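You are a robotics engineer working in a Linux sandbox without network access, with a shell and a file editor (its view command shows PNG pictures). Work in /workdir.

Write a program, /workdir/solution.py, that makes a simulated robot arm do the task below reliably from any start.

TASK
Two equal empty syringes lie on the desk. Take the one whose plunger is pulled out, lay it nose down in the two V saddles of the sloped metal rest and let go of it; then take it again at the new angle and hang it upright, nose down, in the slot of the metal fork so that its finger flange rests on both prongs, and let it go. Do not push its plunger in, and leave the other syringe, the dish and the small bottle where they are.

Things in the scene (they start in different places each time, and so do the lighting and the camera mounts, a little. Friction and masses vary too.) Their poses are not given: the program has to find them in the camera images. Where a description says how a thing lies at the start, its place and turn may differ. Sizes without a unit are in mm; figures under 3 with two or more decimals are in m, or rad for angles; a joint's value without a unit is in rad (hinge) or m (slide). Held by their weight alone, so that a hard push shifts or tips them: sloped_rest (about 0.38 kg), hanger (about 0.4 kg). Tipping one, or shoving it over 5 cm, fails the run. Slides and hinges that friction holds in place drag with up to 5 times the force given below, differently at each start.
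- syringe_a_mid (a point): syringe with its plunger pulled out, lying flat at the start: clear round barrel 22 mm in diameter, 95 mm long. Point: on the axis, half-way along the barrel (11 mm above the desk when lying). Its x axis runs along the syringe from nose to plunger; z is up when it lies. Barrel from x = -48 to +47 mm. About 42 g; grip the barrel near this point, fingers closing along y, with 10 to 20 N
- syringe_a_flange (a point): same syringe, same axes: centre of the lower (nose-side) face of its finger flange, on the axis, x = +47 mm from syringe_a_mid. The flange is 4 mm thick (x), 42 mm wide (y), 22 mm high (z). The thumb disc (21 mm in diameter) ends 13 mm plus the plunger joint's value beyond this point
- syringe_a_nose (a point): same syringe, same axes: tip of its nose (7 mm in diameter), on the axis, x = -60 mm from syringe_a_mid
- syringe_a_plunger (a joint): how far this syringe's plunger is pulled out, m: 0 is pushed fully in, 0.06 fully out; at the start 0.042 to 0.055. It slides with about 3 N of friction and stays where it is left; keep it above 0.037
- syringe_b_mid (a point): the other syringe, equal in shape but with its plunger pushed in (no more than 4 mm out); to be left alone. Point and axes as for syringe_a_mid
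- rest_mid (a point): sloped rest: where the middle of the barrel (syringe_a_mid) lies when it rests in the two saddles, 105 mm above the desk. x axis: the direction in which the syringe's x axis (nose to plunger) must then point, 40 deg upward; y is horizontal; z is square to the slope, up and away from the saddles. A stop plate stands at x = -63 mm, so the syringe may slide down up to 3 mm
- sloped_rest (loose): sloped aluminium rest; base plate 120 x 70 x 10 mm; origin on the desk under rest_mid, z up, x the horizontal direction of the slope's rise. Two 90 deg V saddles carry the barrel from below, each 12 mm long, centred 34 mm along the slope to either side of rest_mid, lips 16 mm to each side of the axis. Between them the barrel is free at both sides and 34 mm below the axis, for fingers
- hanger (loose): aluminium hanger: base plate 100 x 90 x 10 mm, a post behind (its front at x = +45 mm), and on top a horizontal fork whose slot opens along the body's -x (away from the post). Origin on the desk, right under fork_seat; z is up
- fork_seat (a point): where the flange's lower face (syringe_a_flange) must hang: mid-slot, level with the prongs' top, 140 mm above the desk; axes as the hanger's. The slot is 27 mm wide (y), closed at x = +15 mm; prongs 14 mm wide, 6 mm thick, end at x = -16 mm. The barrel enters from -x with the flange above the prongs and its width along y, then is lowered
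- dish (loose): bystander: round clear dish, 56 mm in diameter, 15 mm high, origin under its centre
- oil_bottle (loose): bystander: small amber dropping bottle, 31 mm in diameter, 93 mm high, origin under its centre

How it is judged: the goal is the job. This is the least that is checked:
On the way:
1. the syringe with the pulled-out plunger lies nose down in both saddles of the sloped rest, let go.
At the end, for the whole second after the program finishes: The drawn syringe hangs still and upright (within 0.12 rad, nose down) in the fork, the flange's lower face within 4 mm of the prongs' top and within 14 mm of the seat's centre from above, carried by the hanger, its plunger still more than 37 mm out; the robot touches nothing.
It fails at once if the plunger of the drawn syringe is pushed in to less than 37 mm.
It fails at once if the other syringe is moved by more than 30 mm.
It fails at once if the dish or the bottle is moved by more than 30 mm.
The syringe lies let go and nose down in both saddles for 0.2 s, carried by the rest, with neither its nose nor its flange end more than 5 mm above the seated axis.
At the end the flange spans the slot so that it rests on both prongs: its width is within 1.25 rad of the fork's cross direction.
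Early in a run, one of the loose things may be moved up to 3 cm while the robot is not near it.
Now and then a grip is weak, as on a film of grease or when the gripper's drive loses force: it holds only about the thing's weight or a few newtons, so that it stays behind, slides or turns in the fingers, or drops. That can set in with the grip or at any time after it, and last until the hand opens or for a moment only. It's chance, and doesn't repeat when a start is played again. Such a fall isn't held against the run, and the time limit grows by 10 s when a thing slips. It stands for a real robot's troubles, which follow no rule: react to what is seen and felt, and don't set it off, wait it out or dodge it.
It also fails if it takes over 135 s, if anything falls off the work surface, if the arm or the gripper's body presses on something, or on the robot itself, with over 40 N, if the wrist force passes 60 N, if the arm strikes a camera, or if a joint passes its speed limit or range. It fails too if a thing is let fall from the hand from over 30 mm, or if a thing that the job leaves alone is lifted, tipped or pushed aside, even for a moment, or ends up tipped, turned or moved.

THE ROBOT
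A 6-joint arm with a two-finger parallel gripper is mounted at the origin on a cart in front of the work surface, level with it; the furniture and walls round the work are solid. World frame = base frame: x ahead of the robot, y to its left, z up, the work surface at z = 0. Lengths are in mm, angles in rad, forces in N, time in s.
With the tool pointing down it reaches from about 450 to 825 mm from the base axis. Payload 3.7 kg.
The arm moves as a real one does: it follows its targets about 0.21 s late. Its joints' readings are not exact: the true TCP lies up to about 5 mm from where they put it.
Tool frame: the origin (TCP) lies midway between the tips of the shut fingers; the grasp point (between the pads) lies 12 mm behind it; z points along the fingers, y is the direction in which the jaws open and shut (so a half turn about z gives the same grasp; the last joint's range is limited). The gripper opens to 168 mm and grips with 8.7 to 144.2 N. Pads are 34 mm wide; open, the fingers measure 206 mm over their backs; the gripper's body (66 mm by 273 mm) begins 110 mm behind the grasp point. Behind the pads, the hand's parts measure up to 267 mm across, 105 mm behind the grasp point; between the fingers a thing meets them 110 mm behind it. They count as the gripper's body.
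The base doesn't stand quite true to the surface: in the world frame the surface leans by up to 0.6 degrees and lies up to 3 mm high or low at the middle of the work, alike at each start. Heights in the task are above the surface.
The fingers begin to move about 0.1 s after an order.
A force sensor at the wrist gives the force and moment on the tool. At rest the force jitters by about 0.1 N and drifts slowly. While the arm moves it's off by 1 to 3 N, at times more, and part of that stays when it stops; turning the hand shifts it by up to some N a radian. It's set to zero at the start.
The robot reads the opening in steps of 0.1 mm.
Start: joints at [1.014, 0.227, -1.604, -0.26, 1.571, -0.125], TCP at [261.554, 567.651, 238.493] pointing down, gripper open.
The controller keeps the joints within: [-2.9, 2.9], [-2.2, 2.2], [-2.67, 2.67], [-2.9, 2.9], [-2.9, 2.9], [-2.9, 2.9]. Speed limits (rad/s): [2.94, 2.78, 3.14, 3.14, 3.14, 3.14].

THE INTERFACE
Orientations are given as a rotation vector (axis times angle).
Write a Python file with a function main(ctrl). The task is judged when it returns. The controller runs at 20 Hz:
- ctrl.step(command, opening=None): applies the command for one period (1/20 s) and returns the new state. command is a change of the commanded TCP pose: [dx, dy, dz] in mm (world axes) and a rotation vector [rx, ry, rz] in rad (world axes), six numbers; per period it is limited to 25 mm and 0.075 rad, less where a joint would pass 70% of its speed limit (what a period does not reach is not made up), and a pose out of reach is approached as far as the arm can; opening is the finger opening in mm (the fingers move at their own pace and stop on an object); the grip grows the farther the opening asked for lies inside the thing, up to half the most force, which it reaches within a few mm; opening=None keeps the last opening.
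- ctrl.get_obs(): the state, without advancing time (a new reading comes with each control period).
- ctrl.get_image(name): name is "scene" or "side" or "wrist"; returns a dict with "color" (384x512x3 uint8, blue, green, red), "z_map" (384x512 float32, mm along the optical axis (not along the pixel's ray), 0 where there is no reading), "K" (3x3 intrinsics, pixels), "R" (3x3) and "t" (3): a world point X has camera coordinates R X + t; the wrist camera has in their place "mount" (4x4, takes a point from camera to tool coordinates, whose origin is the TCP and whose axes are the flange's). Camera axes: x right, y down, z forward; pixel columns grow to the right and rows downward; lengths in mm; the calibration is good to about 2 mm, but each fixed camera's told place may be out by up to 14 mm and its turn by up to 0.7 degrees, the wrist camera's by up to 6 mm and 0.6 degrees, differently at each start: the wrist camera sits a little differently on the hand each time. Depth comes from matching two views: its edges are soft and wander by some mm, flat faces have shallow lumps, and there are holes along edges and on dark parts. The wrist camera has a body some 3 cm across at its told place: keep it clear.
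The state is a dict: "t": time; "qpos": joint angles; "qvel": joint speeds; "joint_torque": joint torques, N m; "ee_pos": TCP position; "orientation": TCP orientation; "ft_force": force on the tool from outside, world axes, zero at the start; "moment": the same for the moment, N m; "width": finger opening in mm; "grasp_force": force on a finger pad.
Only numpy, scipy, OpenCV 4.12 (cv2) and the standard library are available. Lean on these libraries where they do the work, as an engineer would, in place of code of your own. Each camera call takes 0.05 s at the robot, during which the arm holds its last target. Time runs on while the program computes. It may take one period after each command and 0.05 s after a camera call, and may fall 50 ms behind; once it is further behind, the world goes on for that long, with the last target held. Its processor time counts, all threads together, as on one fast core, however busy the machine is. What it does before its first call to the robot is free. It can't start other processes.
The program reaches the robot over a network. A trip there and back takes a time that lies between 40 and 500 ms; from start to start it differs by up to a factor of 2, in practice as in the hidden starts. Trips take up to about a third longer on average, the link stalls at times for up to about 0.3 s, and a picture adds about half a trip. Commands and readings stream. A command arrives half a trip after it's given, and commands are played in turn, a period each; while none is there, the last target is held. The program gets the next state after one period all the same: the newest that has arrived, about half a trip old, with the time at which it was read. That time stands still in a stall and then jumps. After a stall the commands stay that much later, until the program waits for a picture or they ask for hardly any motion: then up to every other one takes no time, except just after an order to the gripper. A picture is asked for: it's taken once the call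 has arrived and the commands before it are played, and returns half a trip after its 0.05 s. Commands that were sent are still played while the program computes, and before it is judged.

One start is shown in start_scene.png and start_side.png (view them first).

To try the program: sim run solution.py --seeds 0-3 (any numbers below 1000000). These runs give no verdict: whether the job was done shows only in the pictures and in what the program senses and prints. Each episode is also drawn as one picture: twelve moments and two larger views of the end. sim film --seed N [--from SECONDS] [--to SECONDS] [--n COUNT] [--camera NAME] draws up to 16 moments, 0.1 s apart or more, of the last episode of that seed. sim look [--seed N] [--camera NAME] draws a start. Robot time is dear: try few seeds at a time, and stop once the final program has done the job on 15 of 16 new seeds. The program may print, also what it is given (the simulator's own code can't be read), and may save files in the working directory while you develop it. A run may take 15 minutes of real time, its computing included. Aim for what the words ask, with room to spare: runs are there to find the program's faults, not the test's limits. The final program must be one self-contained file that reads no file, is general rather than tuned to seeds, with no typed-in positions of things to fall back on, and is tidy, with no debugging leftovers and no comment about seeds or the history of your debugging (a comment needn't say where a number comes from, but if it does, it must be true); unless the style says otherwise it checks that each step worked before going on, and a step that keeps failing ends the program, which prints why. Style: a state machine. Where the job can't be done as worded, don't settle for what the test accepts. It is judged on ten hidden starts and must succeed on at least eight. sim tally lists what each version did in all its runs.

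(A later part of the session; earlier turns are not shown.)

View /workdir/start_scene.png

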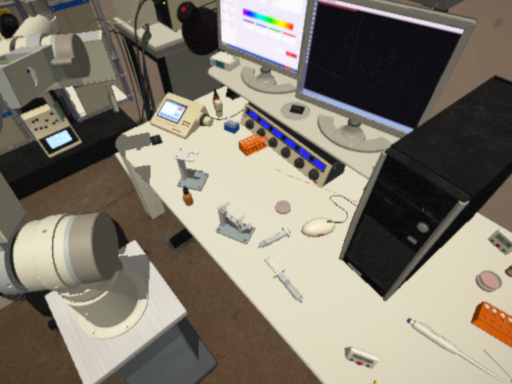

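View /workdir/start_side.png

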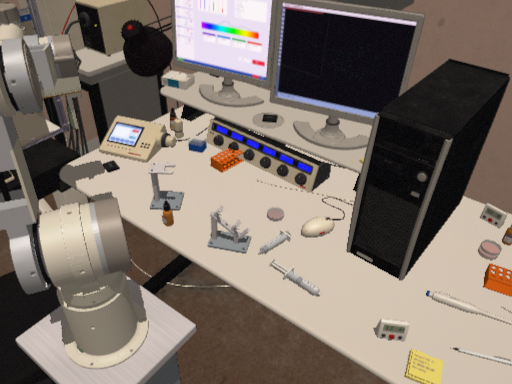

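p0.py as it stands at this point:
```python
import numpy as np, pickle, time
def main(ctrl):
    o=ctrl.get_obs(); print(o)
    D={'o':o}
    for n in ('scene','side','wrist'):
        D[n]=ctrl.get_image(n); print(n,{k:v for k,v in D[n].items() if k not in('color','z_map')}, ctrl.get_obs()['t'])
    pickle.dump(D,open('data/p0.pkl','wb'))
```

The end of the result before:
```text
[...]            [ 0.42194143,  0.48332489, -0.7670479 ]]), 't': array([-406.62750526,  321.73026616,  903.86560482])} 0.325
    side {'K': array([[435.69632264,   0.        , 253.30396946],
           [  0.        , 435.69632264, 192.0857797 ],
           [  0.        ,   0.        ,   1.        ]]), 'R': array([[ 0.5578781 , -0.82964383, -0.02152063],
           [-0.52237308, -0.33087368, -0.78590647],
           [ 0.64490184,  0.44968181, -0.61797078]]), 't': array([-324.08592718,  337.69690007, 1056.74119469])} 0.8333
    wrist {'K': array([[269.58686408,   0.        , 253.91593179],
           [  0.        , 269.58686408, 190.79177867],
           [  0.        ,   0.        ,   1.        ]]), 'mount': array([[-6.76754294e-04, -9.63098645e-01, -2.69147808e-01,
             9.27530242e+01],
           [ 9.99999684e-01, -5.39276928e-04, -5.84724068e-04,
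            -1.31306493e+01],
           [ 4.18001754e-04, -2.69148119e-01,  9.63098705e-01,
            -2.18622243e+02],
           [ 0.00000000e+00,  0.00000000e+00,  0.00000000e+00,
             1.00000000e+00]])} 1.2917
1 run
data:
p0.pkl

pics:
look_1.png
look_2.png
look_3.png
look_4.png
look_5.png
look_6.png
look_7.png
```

```bash
cd /workdir; cat > u.py <<'E'
import numpy as np, cv2, pickle
from scipy.spatial.transform import Rotation as Rot
def cloud(im,o=None):
    z=im['z_map'];K=im['K'];v,u=np.mgrid[:384,:512]
    P=np.stack([(u-K[0,2])/K[0,0]*z,(v-K[1,2])/K[1,1]*z,z],-1)
    if 'R' in im: return (P-im['t'])@im['R'],z>0
    R=Rot.from_rotvec(o['orientation']).as_matrix();M=im['mount']
    return (P@M[:3,:3].T+M[:3,3])@R.T+o['ee_pos'],z>0
def hm(P,ok,lo=-10,hi=150):
    h=cv2.applyColorMap(np.uint8(np.clip((P[...,2]-lo)/(hi-lo),0,1)*255),cv2.COLORMAP_TURBO);h[~ok]=0;return h
E
python3 -c "
from u import *
D=pickle.load(open('data/p0.pkl','rb'))
rows=[]
for n in ('scene','side','wrist'):
    P,ok=cloud(D[n],D['o']); rows.append(np.hstack([D[n]['color'],hm(P,ok,-10,60)]))
    if n!='wrist': print(-D[n]['R'].T@D[n]['t'])
cv2.imwrite('m.png',np.vstack(rows))
img=np.zeros((900,700,3),np.uint8);img2=img.copy()
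for n in ('scene','side'):
    P,ok=cloud(D[n]);C=D[n]['color'][ok];P=P[ok];m=(P[:,2]>-30)&(P[:,0]>200)&(P[:,0]<1250)&(abs(P[:,1])<670)
    P=P[m];C=C[m];i=np.argsort(P[:,2])
    H=hm(P[None],np.ones((1,len(P)),bool),-10,400)[0]
    for k in i:
        c=(int((P[k,0]-200)/1.5),int((675-P[k,1])/1.5));cv2.circle(img,c,1,C[k].tolist(),-1);cv2.circle(img2,c,1,H[k].tolist(),-1)
for I in(img,img2):
  for x in range(200,1250,100): cv2.line(I,(int((x-200)/1.5),0),(int((x-200)/1.5),900),(0,255,0),1);cv2.putText(I,str(x),(int((x-200)/1.5),12),0,.4,(255,255,255))
  for y in range(-600,700,100): cv2.line(I,(0,int((675-y)/1.5)),(700,int((675-y)/1.5)),(0,255,0),1);cv2.putText(I,str(y),(0,int((675-y)/1.5)),0,.4,(255,255,255))
cv2.imwrite('m2.png',np.hstack([img,img2]))
"
```

View /workdir/m.png

View /workdir/m2.png

```text
[  88.36472621 -536.40291092  888.98420463]
[-324.29013277 -632.33816419  911.45882681]
```

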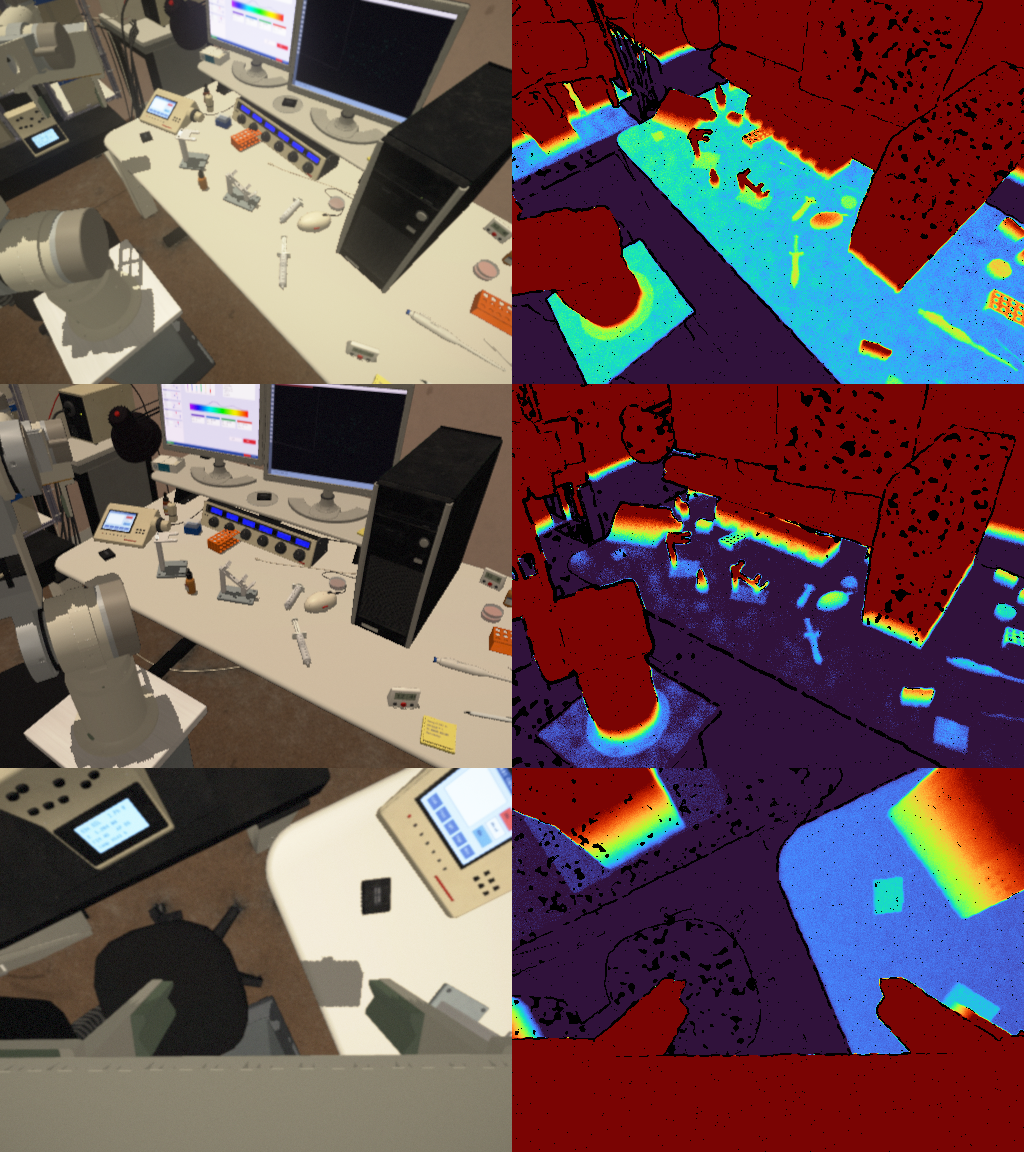

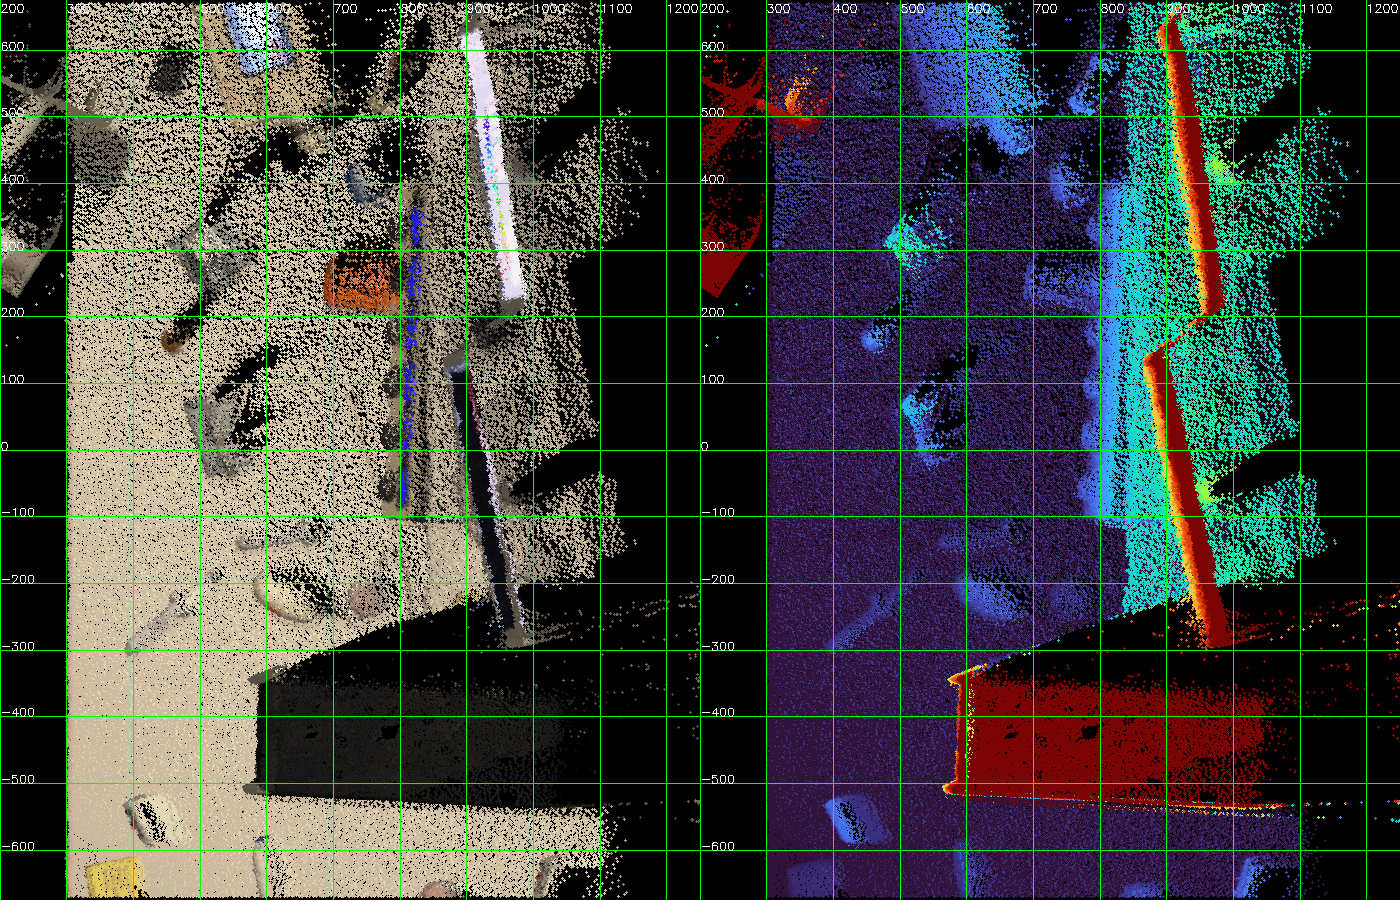

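```bash
cd /workdir; cat > p1.py <<'E'
import numpy as np, pickle, time
from scipy.spatial.transform import Rotation as Rot
def pose(yaw,tilt=0,roll=0):
    return Rot.from_euler('z',yaw,degrees=True)*Rot.from_euler('x',180,degrees=True)*Rot.from_euler('y',tilt,degrees=True)*Rot.from_euler('x',roll,degrees=True)
def main(ctrl):
    o=ctrl.get_obs(); S={'p':o['ee_pos'].copy(),'R':Rot.from_rotvec(o['orientation'])}
    log=[];shots=[]
    def st(c,op=None):
        o=ctrl.step(c,op);log.append((o,S['p'].copy(),S['R'].as_rotvec(),op));return o
    def move(p,R,op=None):
        p=np.array(p,float);dp=p-S['p'];dr=(R*S['R'].inv()).as_rotvec()
        n=int(max(np.linalg.norm(dp)/10,np.linalg.norm(dr)/.04,8))+4
        s=np.diff((1-np.cos(np.linspace(0,np.pi,n+1)))/2)
        for k in s:
            S['p']=S['p']+dp*k;S['R']=Rot.from_rotvec(dr*k)*S['R']
            st(np.r_[dp*k,dr*k],op)
        for i in range(14): o=st(np.zeros(6))
        print(round(o['t'],2),(o['ee_pos']-p).round(2),o['qpos'].round(2),o['ft_force'].round(1),o['width'])
    def shot(n='wrist'):
        im=ctrl.get_image(n);o=st(np.zeros(6));shots.append((n,im,o))
    shot('scene');shot('side')
    move([480,300,240],pose(20));shot()
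    move([480,300,200],pose(20),50);shot()
    move([470,290,200],pose(30,30),22);shot()
    move([470,290,200],pose(30,50),0);shot();shot('scene');shot('side')
    move([500,50,220],pose(0),168);shot()
    move([520,40,180],pose(100),168);shot()
    move([520,0,180],pose(100,35),100);shot();shot('scene');shot('side')
    move([520,20,190],pose(10,0,25),168);shot()
    move([480,0,180],pose(10,30,0),168);shot()
    move([480,-150,200],pose(0),168);shot()
    move([440,-250,80],pose(40),60);shot();shot('scene');shot('side')
    move([440,-250,50],pose(40),60);shot()
    pickle.dump((log,shots),open('data/p1.pkl','wb'))
E
sim run p1.py --seeds 0; python3 -c "
from u import *
log,shots=pickle.load(open('data/p1.pkl','rb'))
W=[s for s in shots if s[0]=='wrist']
ims=[s[1]['color'] for s in W]
cv2.imwrite('m.png',np.vstack([np.hstack(ims[i:i+3]) for i in range(0,12,3)]))
ims=[hm(*cloud(s[1],s[2])) for s in W]
cv2.imwrite('m2.png',np.vstack([np.hstack(ims[i:i+3]) for i in range(0,12,3)]))
ims=[s[1]['color'] for s in shots if s[0]!='wrist'][2:]
cv2.imwrite('m3.png',np.vstack([np.hstack(ims[i::2]) for i in range(2)]))
"
```

View /workdir/m.png

View /workdir/m2.png

View /workdir/m3.png

```text
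seed 0: ran (35.34 s)
  peaks (forces smoothed over 0.04 s; joint_speed as a share of its limit): {'wrist_N': 3.07, 'joint_speed': 0.7}
  printed:
    3.55 [-0.59  1.12  0.23] [ 0.42  0.05 -1.8  -0.28  1.57  0.07] [ 0.7 -0.5 -0.1] 168.046
    5.41 [0.21 0.21 0.92] [ 0.42  0.09 -1.88 -0.41  1.57  0.07] [ 0.7 -0.2 -0.1] 50.516
    7.56 [ 0.36 -0.21 -0.21] [ 0.37  0.09 -2.54 -1.58  1.65 -0.13] [ 0.7 -0.1  0.6] 22.046
    9.41 [ 0.55  0.2  -2.2 ] [ 0.33  0.69 -2.63 -2.56  1.71 -0.13] [-0.1 -0.5  2.3] 0.438
    13.15 [ 1.9  29.86 -3.65] [-0.01 -0.14 -2.09 -0.43  1.6  -0.07] [ 1.2 -0.8  0.1] 168.046
    16.74 [ 2.14 28.82 -3.56] [-0.04  0.03 -2.01 -0.44  1.61 -1.84] [-0.9  0.1  0.1] 168.046
    18.98 [ 2.17 29.48 -3.27] [-0.41  0.2  -1.75  0.04  2.09 -2.33] [-0.8 -0.3  0.6] 100.01
    23.49 [ 1.92 28.79 -4.01] [-0.31  0.04 -1.96 -0.24  2.   -0.58] [ 0.9 -0.2  0.3] 168.046
    25.79 [35.13 28.23  8.29] [-0.25  0.01 -2.67 -1.58  1.82 -0.43] [ 0.6 -0.5  0.8] 168.046
    27.98 [32.37 32.83  1.81] [-0.4  -0.03 -2.   -0.4   1.61 -0.46] [ 1.2 -1.6 -0.8] 168.046
    30.32 [35.41 28.43  8.48] [-0.6   0.2  -2.15 -0.74  1.59 -1.34] [ 0.5 -0.1  0.1] 60.006
    33.23 [35.15 27.96  8.27] [-0.6   0.28 -2.18 -0.85  1.59 -1.35] [ 0.6 -0.   0.4] 60.006
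seed 0 drawn, picture: /workdir/pics/film_2_0.png
1 run
```

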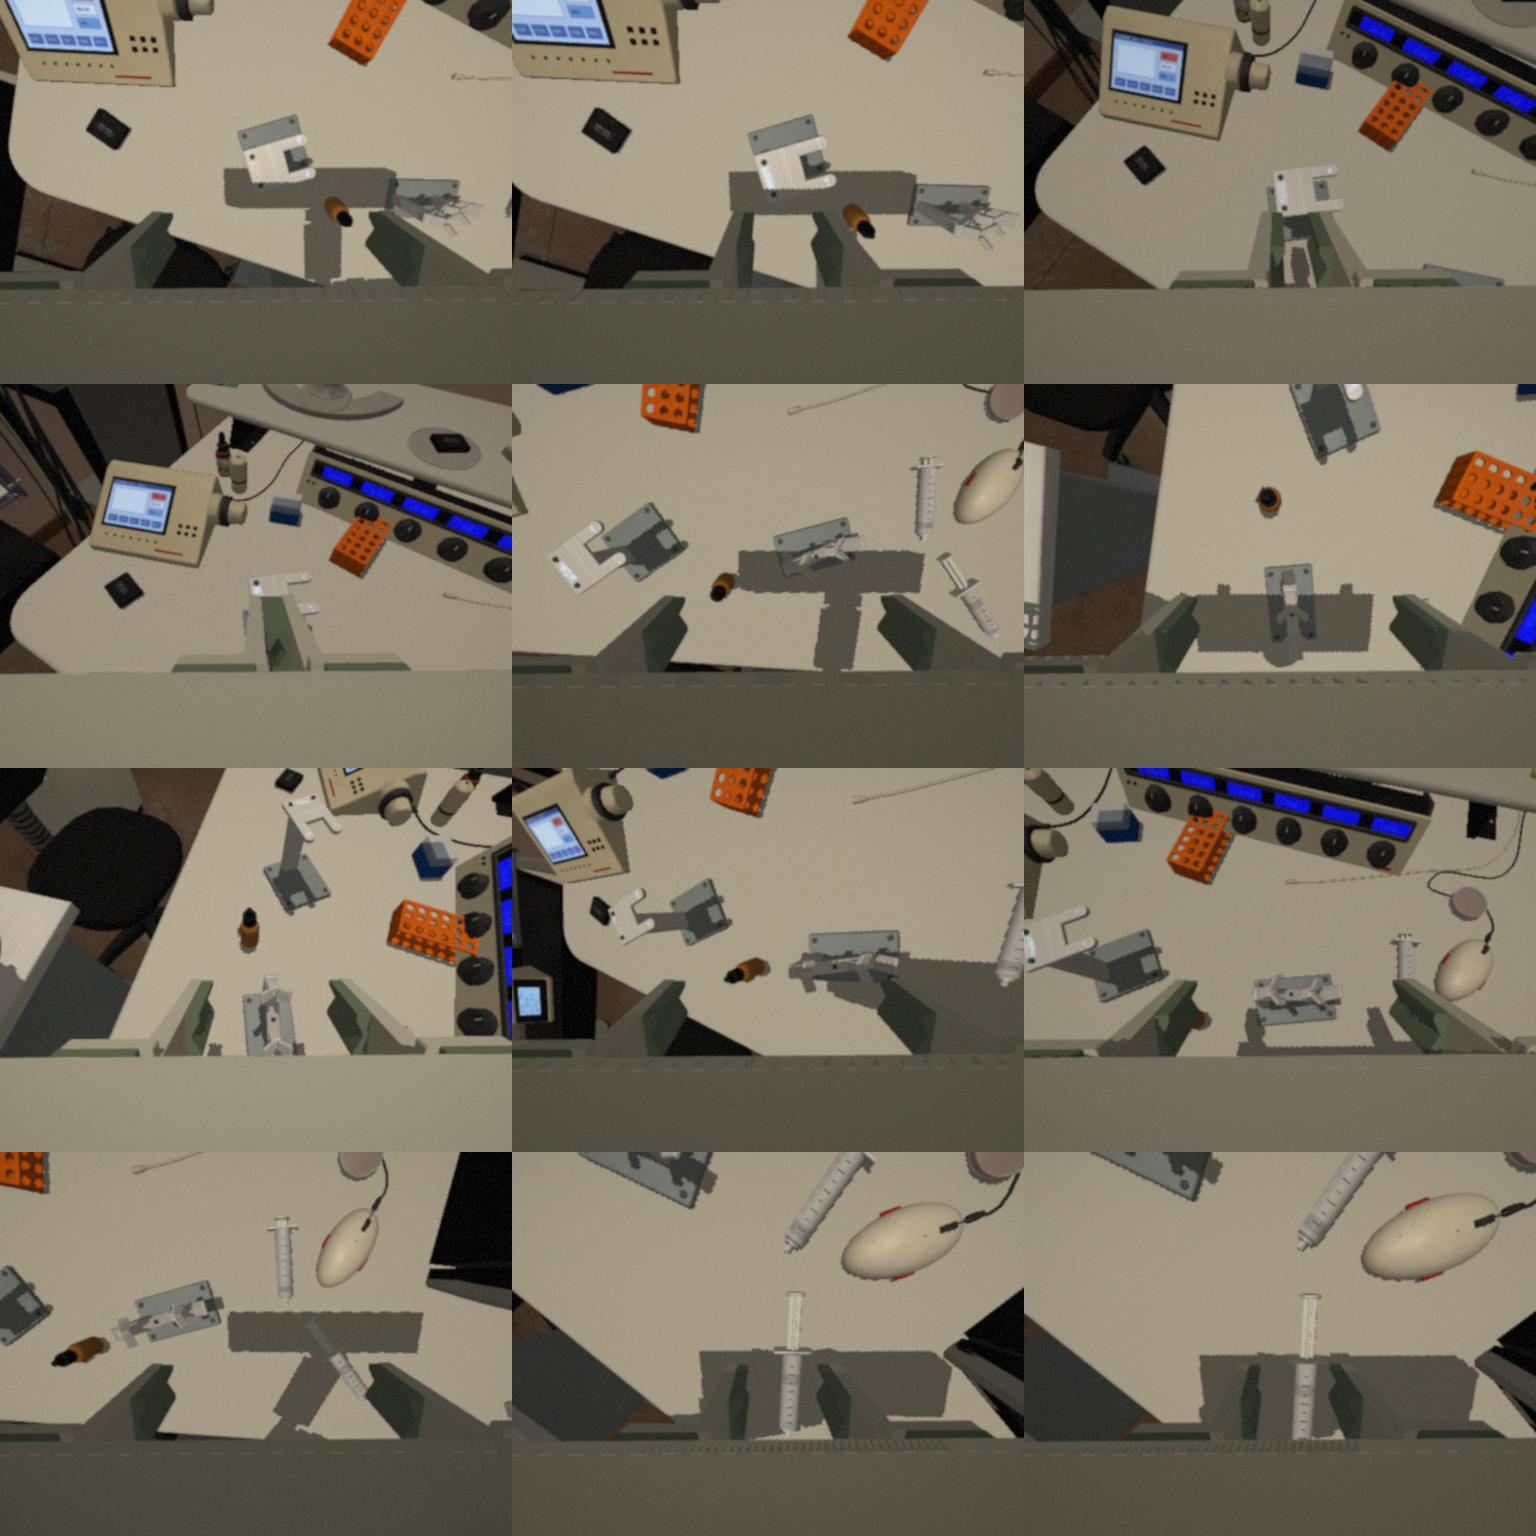

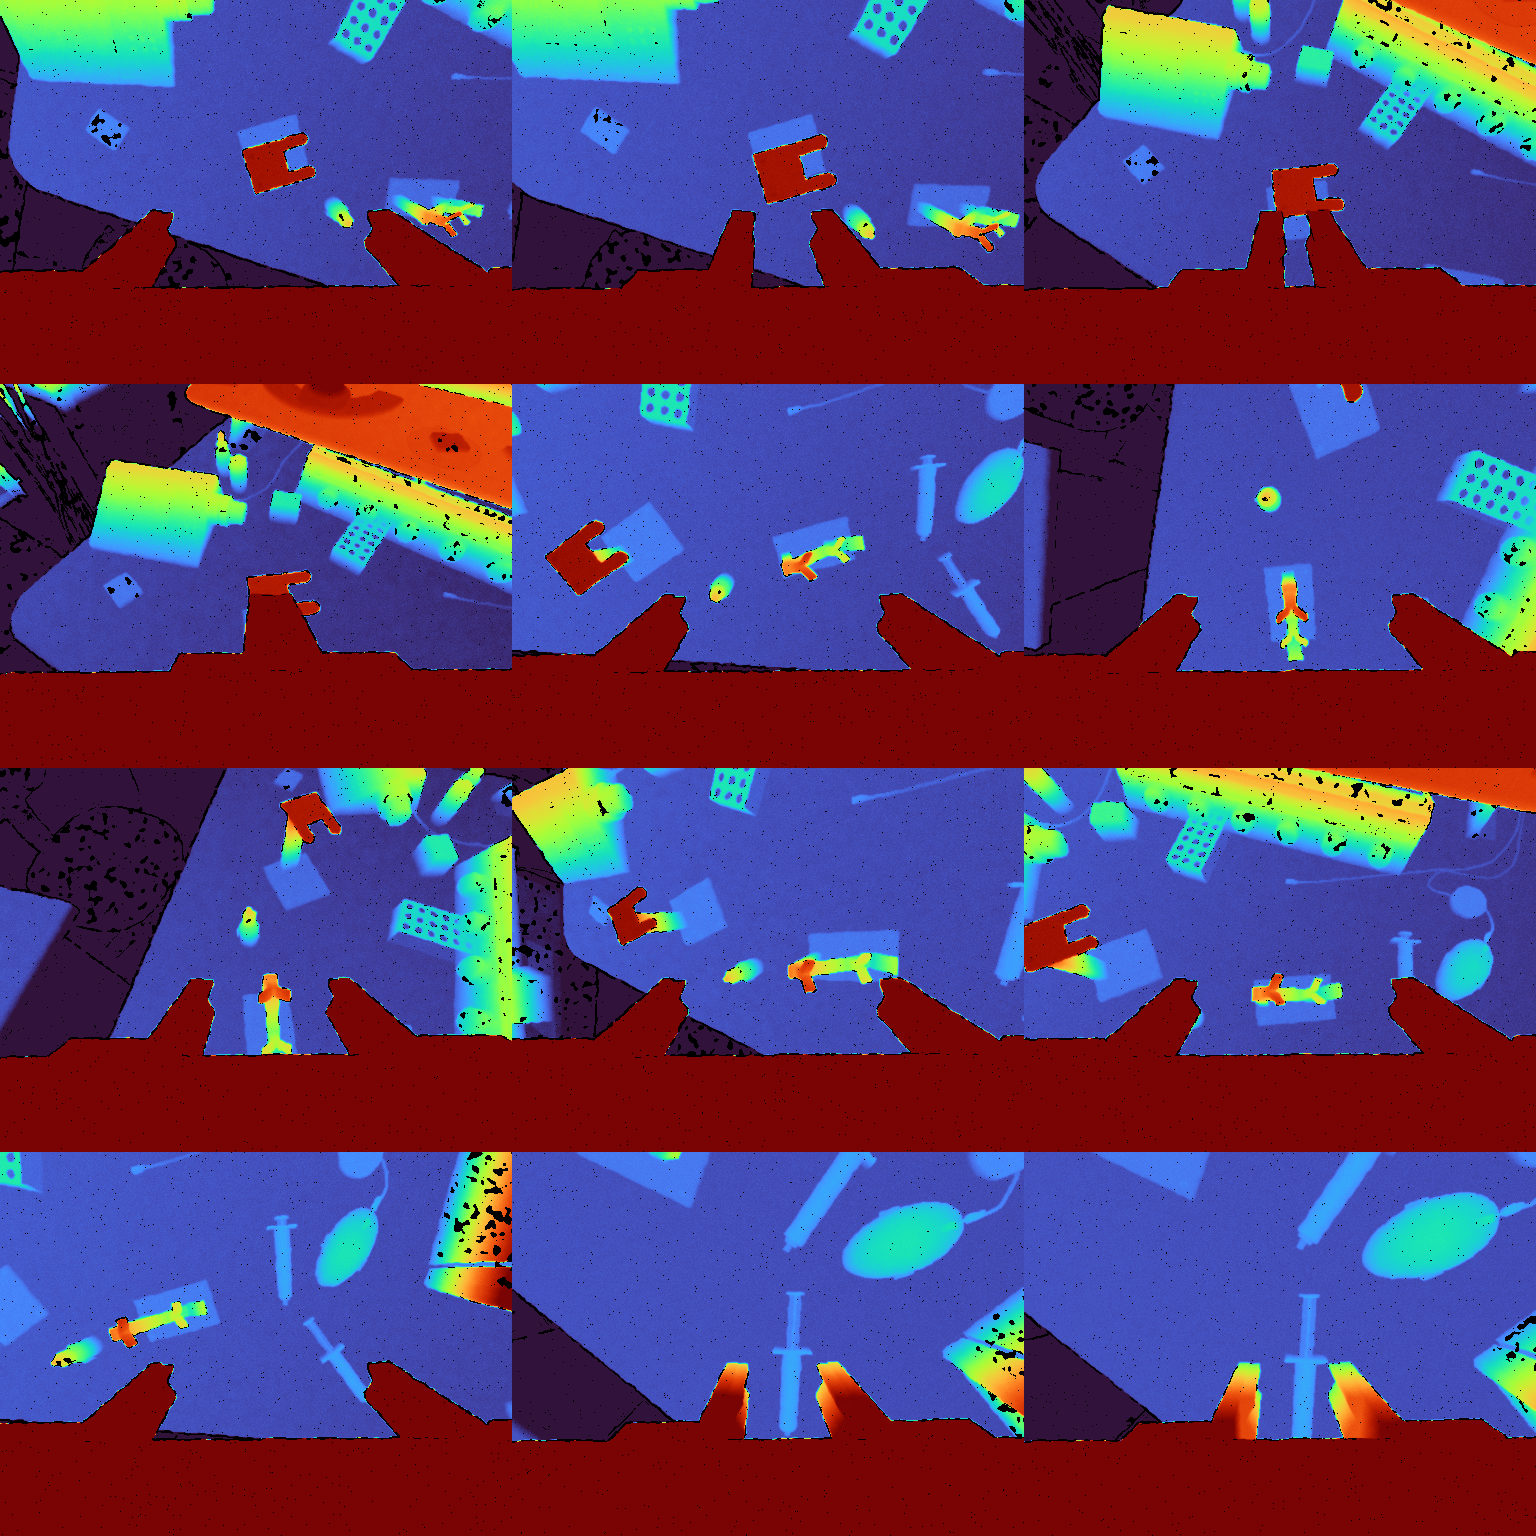

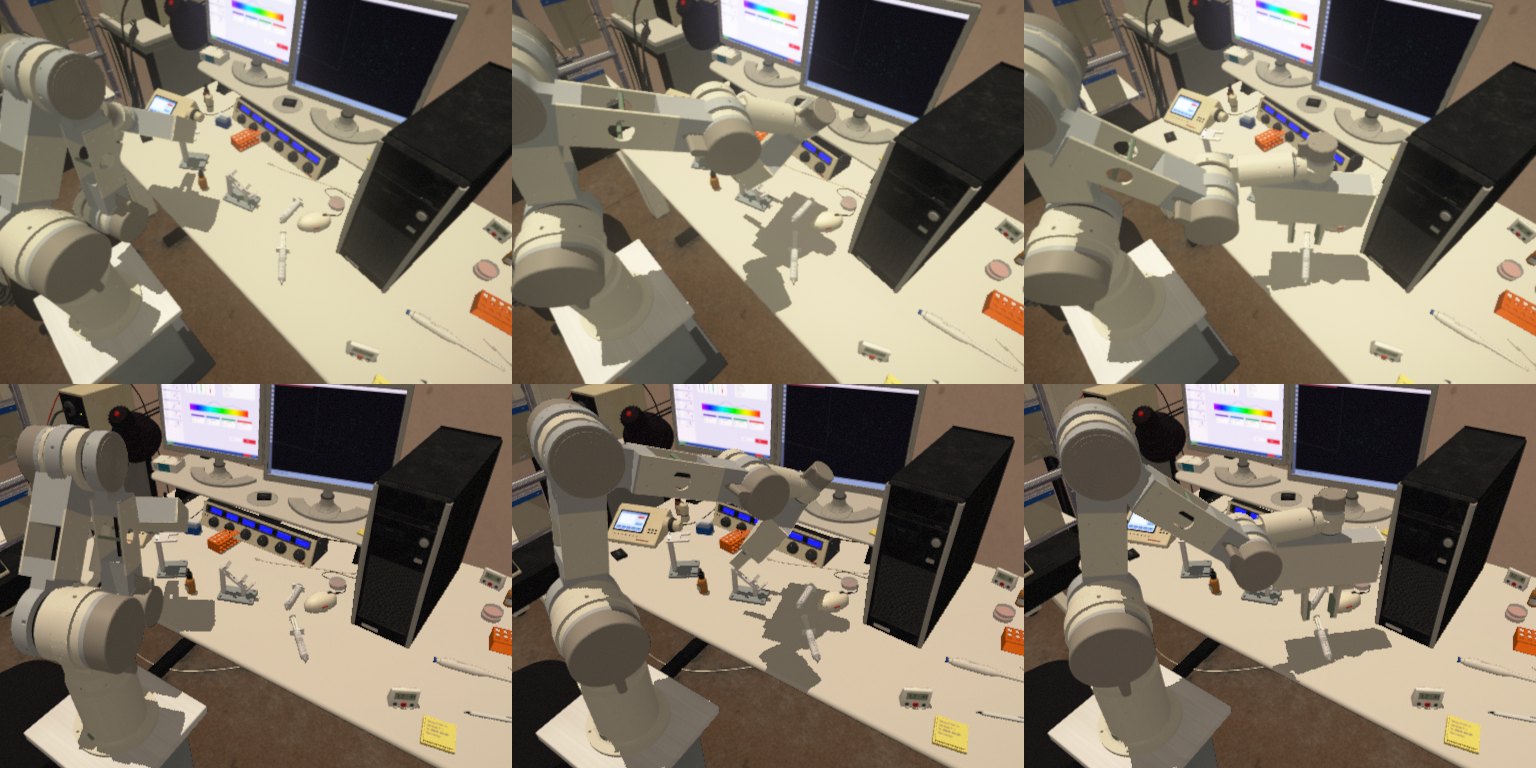

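```bash
cd /workdir; cat > kin.py <<'E'
from u import *
from scipy.optimize import least_squares
log,shots=pickle.load(open('data/p1.pkl','rb'))
Q=np.array([l[0]['qpos'] for l in log])[::3];P=np.array([l[0]['ee_pos'] for l in log])[::3];R=Rot.from_rotvec([l[0]['orientation'] for l in log][::3])
import itertools
def rv(a,q): return Rot.from_rotvec(np.outer(q,a))
X,Y,Z=np.eye(3)
best=[]
for s2,s3,s4 in itertools.product((1,-1),repeat=3):
  for a5 in (X,-X,Z,-Z):
    for a6 in (X,-X,Y,-Y,Z,-Z):
      ax=[Z,s2*Y,s3*Y,s4*Y,a5,a6]
      F=Rot.identity(len(Q))
      for i in range(6):F=F*rv(ax[i],Q[:,i])
      E=F.inv()*R; best.append(((E*E.mean().inv()).magnitude().max(),ax,E.mean().as_matrix().round(3)))
best.sort(key=lambda b:b[0]);print(best[0],best[1][0])
ax=best[0][1]
F=Rot.identity(len(Q));A=[F.as_matrix()]
for i in range(6):F=F*rv(ax[i],Q[:,i]);A.append(F.as_matrix())
A=np.concatenate(A,2).reshape(-1,21)
x=np.linalg.lstsq(A,P.ravel(),rcond=1e-6)[0];print(x.reshape(7,3).round(2),np.abs(A@x-P.ravel()).max())
for l in log[28:75]:print(round(l[0]['t'],3),(l[0]['ee_pos']).round(1),l[1].round(1),l[0]['ft_force'].round(1))
print([(round(l[0]['t'],2),l[0]['width']) for l in log[55:120]])
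E
python3 kin.py
```

```bash
cd /workdir; cat > g.py <<'E'
from u import *
def plot(P,C,a,b,ra,rb,s=4,step=10):
    W=int((ra[1]-ra[0])*s);H=int((rb[1]-rb[0])*s);I=np.full((H,W,3),255,np.uint8)
    for x in range(int(np.ceil(ra[0]/step))*step,ra[1],step):
        cv2.line(I,(int((x-ra[0])*s),0),(int((x-ra[0])*s),H),(225,225,225) if x else (150,150,150))
        if x%(2*step)==0:cv2.putText(I,str(x),(int((x-ra[0])*s),10),0,.35,(0,0,0))
    for y in range(int(np.ceil(rb[0]/step))*step,rb[1],step):
        cv2.line(I,(0,int((rb[1]-y)*s)),(W,int((rb[1]-y)*s)),(225,225,225) if y else (150,150,150))
        if y%(2*step)==0:cv2.putText(I,str(y),(0,int((rb[1]-y)*s)),0,.35,(0,0,0))
    u=((P[:,a]-ra[0])*s).astype(int);v=((rb[1]-P[:,b])*s).astype(int);m=(u>=0)&(u<W-1)&(v>=0)&(v<H-1)
    for du in(0,1):
        for dv in (0,1): I[v[m]+dv,u[m]+du]=C[m]
    return I
def col(v,lo,hi): return cv2.applyColorMap(np.uint8(np.clip((v-lo)/(hi-lo),0,1)*255)[None],cv2.COLORMAP_TURBO)[0]
def smooth(im,t=6):
    z=im['z_map'];k=np.ones((3,3),np.uint8);zz=np.where(z>0,z,1e4).astype(np.float32)
    return (z>0)&(cv2.dilate(z,k)-cv2.erode(zz,k)<t)
def pad(L):
    h=max(i.shape[0] for i in L);return np.hstack([np.pad(i,((0,h-i.shape[0]),(0,4),(0,0))) for i in L])
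def vpad(L):
    h=max(i.shape[1] for i in L);return np.vstack([np.pad(i,((0,4),(0,h-i.shape[1]),(0,0))) for i in L])
E
python3 -c "
from g import *
log,shots=pickle.load(open('data/p1.pkl','rb'))
W=[s for s in shots if s[0]=='wrist']
o={'ee_pos':np.zeros(3),'orientation':np.zeros(3)}
rows=[]
for k in (0,1):
  P,ok=cloud(W[k][1],o);ok&=smooth(W[k][1],10)&(P[...,2]<20);P=P[ok]
  rows.append(pad([plot(P,col(P[:,0],-30,40),1,2,(-150,150),(-140,10),3.5),plot(P,col(abs(P[:,1]),20,120),0,2,(-50,60),(-140,10),3.5)]))
cv2.imwrite('m.png',vpad(rows))
Ps=[];Cs=[]
for k in (4,5,6,7,8,9):
  P,ok=cloud(W[k][1],W[k][2]);ok&=smooth(W[k][1],12)&(W[k][1]['z_map']>260)&(np.hypot(P[...,0]-525,P[...,1]-20)<100);Ps.append(P[ok]);Cs.append(col(np.full(ok.sum(),k),3.5,9.5))
P=np.vstack(Ps);C=np.vstack(Cs)
pl=Ps[1][(Ps[1][:,2]>6)&(Ps[1][:,2]<14)];print(cv2.minAreaRect(np.float32(pl[:,:2])))
(cx,cy),_,a=cv2.minAreaRect(np.float32(pl[:,:2]));a=a+90 if a<45 else a
P=(P-[cx,cy,0])@Rot.from_euler('z',a,degrees=True).as_matrix()
S=(P-[0,0,105])@Rot.from_euler('y',-40,degrees=True).as_matrix()
m=P[:,2]>14
cv2.imwrite('m2.png',vpad([pad([plot(P,C,0,2,(-90,90),(-10,150)),plot(P,C,0,1,(-90,90),(-60,60))]),pad([plot(S[m],C[m],0,1,(-90,90),(-30,30)),plot(S[m],C[m],1,2,(-40,40),(-50,20),6)])]))
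"
```

View /workdir/m.png

View /workdir/m2.png

```text
(np.float64(1.1362849267314967e-15), [array([0., 0., 1.]), array([0., 1., 0.]), array([-0., -1., -0.]), array([0., 1., 0.]), array([0., 0., 1.]), array([-0., -1., -0.])], array([[-0., -1., -0.],
       [ 0.,  0., -1.],
       [ 1., -0.,  0.]])) 0.6095776571013118
[[  -0.     -0.    154.79]
 [  -0.     19.5   154.79]
 [   0.     19.5   334.6 ]
 [   0.     19.5   325.74]
 [   0.     19.5   115.08]
 [  -0.   -156.69  115.08]
 [  -0.   -156.7    -0.  ]] 9.094947017729282e-13
2.308 [349.7 460.9 239.7] [437.8 351.6 239.7] [-0.2  1.3  1.3]
2.35 [357.  452.  239.9] [444.7 343.2 239.7] [ 0.3  0.3 -0.5]
2.367 [360.  448.5 239.9] [451.1 335.3 239.8] [-0.4  0.2 -0.4]
2.417 [368.9 437.6 240.1] [457.  328.2 239.8] [0.7 0.3 0.1]
2.5 [383.8 419.5 240.3] [462.2 321.8 239.9] [-0.1 -0.3 -0.5]
2.525 [388.2 414.1 240.3] [466.8 316.1 239.9] [-0.8 -0.6 -0.1]
2.575 [396.9 403.4 240.4] [470.8 311.3 239.9] [-0.1 -0.5  0.4]
2.642 [408.3 389.4 240.5] [474.1 307.2 240. ] [ 0.7 -0.6 -0.3]
2.692 [416.5 379.2 240.6] [476.7 304.1 240. ] [ 0.3 -0.5 -0.3]
2.742 [424.4 369.4 240.6] [478.5 301.8 240. ] [ 1.5  0.7 -1.6]
2.792 [432.  360.1 240.6] [479.6 300.5 240. ] [ 1.5 -0.4 -1.1]
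2.808 [434.4 357.1 240.6] [480. 300. 240.] [ 1.4 -0.8 -0.5]
2.858 [441.4 348.4 240.7] [480. 300. 240.] [ 1.2 -1.5  0.2]
2.95 [452.6 333.7 240.5] [480. 300. 240.] [ 1.7 -0.9  0.3]
2.967 [454.4 331.3 240.5] [480. 300. 240.] [ 1.5 -0.7  0.5]
3.017 [459.7 324.6 240.5] [480. 300. 240.] [ 0.5 -2.9  1. ]
3.092 [466.7 316.3 240.7] [480. 300. 240.] [1.5 0.  0.4]
3.117 [468.7 314.  240.7] [480. 300. 240.] [ 1.8 -1.1 -0.3]
3.15 [471.  311.2 240.7] [480. 300. 240.] [ 1.7 -1.1 -0.1]
3.242 [475.7 305.5 240.3] [480. 300. 240.] [ 1.7 -1.5  0.2]
3.308 [477.6 303.1 240. ] [480. 300. 240.] [ 1.6 -1.5 -0.3]
3.342 [478.2 302.4 240. ] [480. 300. 240.] [ 1.2 -1.3 -0.4]
3.367 [478.5 302.  240. ] [480. 300. 240.] [ 0.9 -1.3 -0.1]
3.458 [479.2 301.4 240.1] [480. 300. 240.] [ 0.7 -0.4  0. ]
3.5 [479.3 301.2 240.2] [480. 300. 240.] [ 0.7 -0.3 -0.1]
3.55 [479.4 301.1 240.2] [480. 300. 240.] [ 0.7 -0.5 -0.1]
4.142 [480.1 300.2 240.2] [480. 300. 240.] [ 0.5 -0.5 -0.2]
4.175 [480.1 300.2 240.1] [480.  300.  239.3] [ 0.6 -0.3 -0.1]
4.208 [480.1 300.2 240.1] [480.  300.  237.3] [ 0.6 -0.4 -0.1]
4.3 [480.1 300.2 240.1] [480.  300.  234.1] [ 0.6 -0.3 -0. ]
4.35 [480.1 300.2 240.1] [480. 300. 230.] [ 0.6 -0.4 -0. ]
4.4 [480.1 300.2 240.1] [480.  300.  225.2] [ 0.5 -0.3 -0. ]
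4.433 [480.1 300.2 240.1] [480. 300. 220.] [ 0.6 -0.3 -0.1]
4.5 [480.1 300.2 240.1] [480.  300.  214.8] [ 0.7 -0.4 -0. ]
4.55 [480.1 300.2 240.1] [480. 300. 210.] [ 0.7 -0.2 -0.1]
4.592 [480.1 300.2 240. ] [480.  300.  205.9] [ 0.4 -0.5 -0.5]
4.633 [480.4 300.3 240. ] [480.  300.  202.7] [ 0.8 -0.2  0.5]
4.683 [480.7 300.5 239.2] [480.  300.  200.7] [ 0.6 -0.9  1.3]
4.742 [480.8 300.5 236.9] [480. 300. 200.] [ 0.9 -0.8  1.2]
4.792 [480.7 300.4 233.8] [480. 300. 200.] [ 0.6 -0.6  0.4]
4.842 [480.5 300.3 229.9] [480. 300. 200.] [ 0.7 -0.7  0.5]
4.867 [480.4 300.3 227.8] [480. 300. 200.] [ 1.  -0.8  0.6]
4.917 [480.3 300.2 223.2] [480. 300. 200.] [ 1.2 -0.4  0.4]
4.992 [479.9 300.1 216.3] [480. 300. 200.] [ 1.4 -0.6 -0.4]
5.05 [479.8 300.  211.6] [480. 300. 200.] [ 0.8 -0.7 -0.7]
5.092 [479.8 300.  208.7] [480. 300. 200.] [ 0.5 -0.4 -1.1]
5.142 [479.8 300.  205.6] [480. 300. 200.] [-0.1 -0.9 -1.8]
[(4.17, 168.046), (4.21, 168.046), (4.3, 168.046), (4.35, 168.046), (4.4, 168.046), (4.43, 168.046), (4.5, 168.046), (4.55, 166.878), (4.59, 162.79), (4.63, 157.242), (4.68, 149.796), (4.74, 140.89), (4.79, 133.152), (4.84, 125.414), (4.87, 121.472), (4.92, 113.73400000000001), (4.99, 102.05399999999999), (5.05, 92.856), (5.09, 86.43199999999999), (5.14, 78.54799999999999), (5.19, 70.81), (5.25, 61.758), (5.3, 54.604), (5.34, 51.976), (5.39, 50.662), (5.41, 50.516), (5.97, 49.931999999999995), (6.04, 49.931999999999995), (6.11, 49.931999999999995), (6.15, 49.931999999999995), (6.2, 49.931999999999995), (6.25, 49.931999999999995), (6.3, 49.931999999999995), (6.35, 49.931999999999995), (6.4, 49.931999999999995), (6.45, 48.18), (6.5, 42.632), (6.56, 34.31), (6.61, 27.156), (6.66, 23.798), (6.69, 22.922), (6.74, 22.338), (6.79, 22.046), (6.85, 22.046), (6.9, 22.046), (6.96, 22.046), (6.99, 22.046), (7.04, 22.046), (7.08, 22.046), (7.12, 22.046), (7.2, 22.046), (7.24, 22.046), (7.29, 22.046), (7.34, 22.046), (7.4, 22.046), (7.45, 22.046), (7.5, 22.046), (7.56, 22.046), (8.11, 22.046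), (8.15, 22.046), (8.2, 22.046), (8.24, 22.046), (8.3, 22.046), (8.35, 22.046), (8.4, 22.046)]
```

```text
((530.9906005859375, 11.481124877929688), (132.55020141601562, 138.41937255859375), 46.80864334106445)
```

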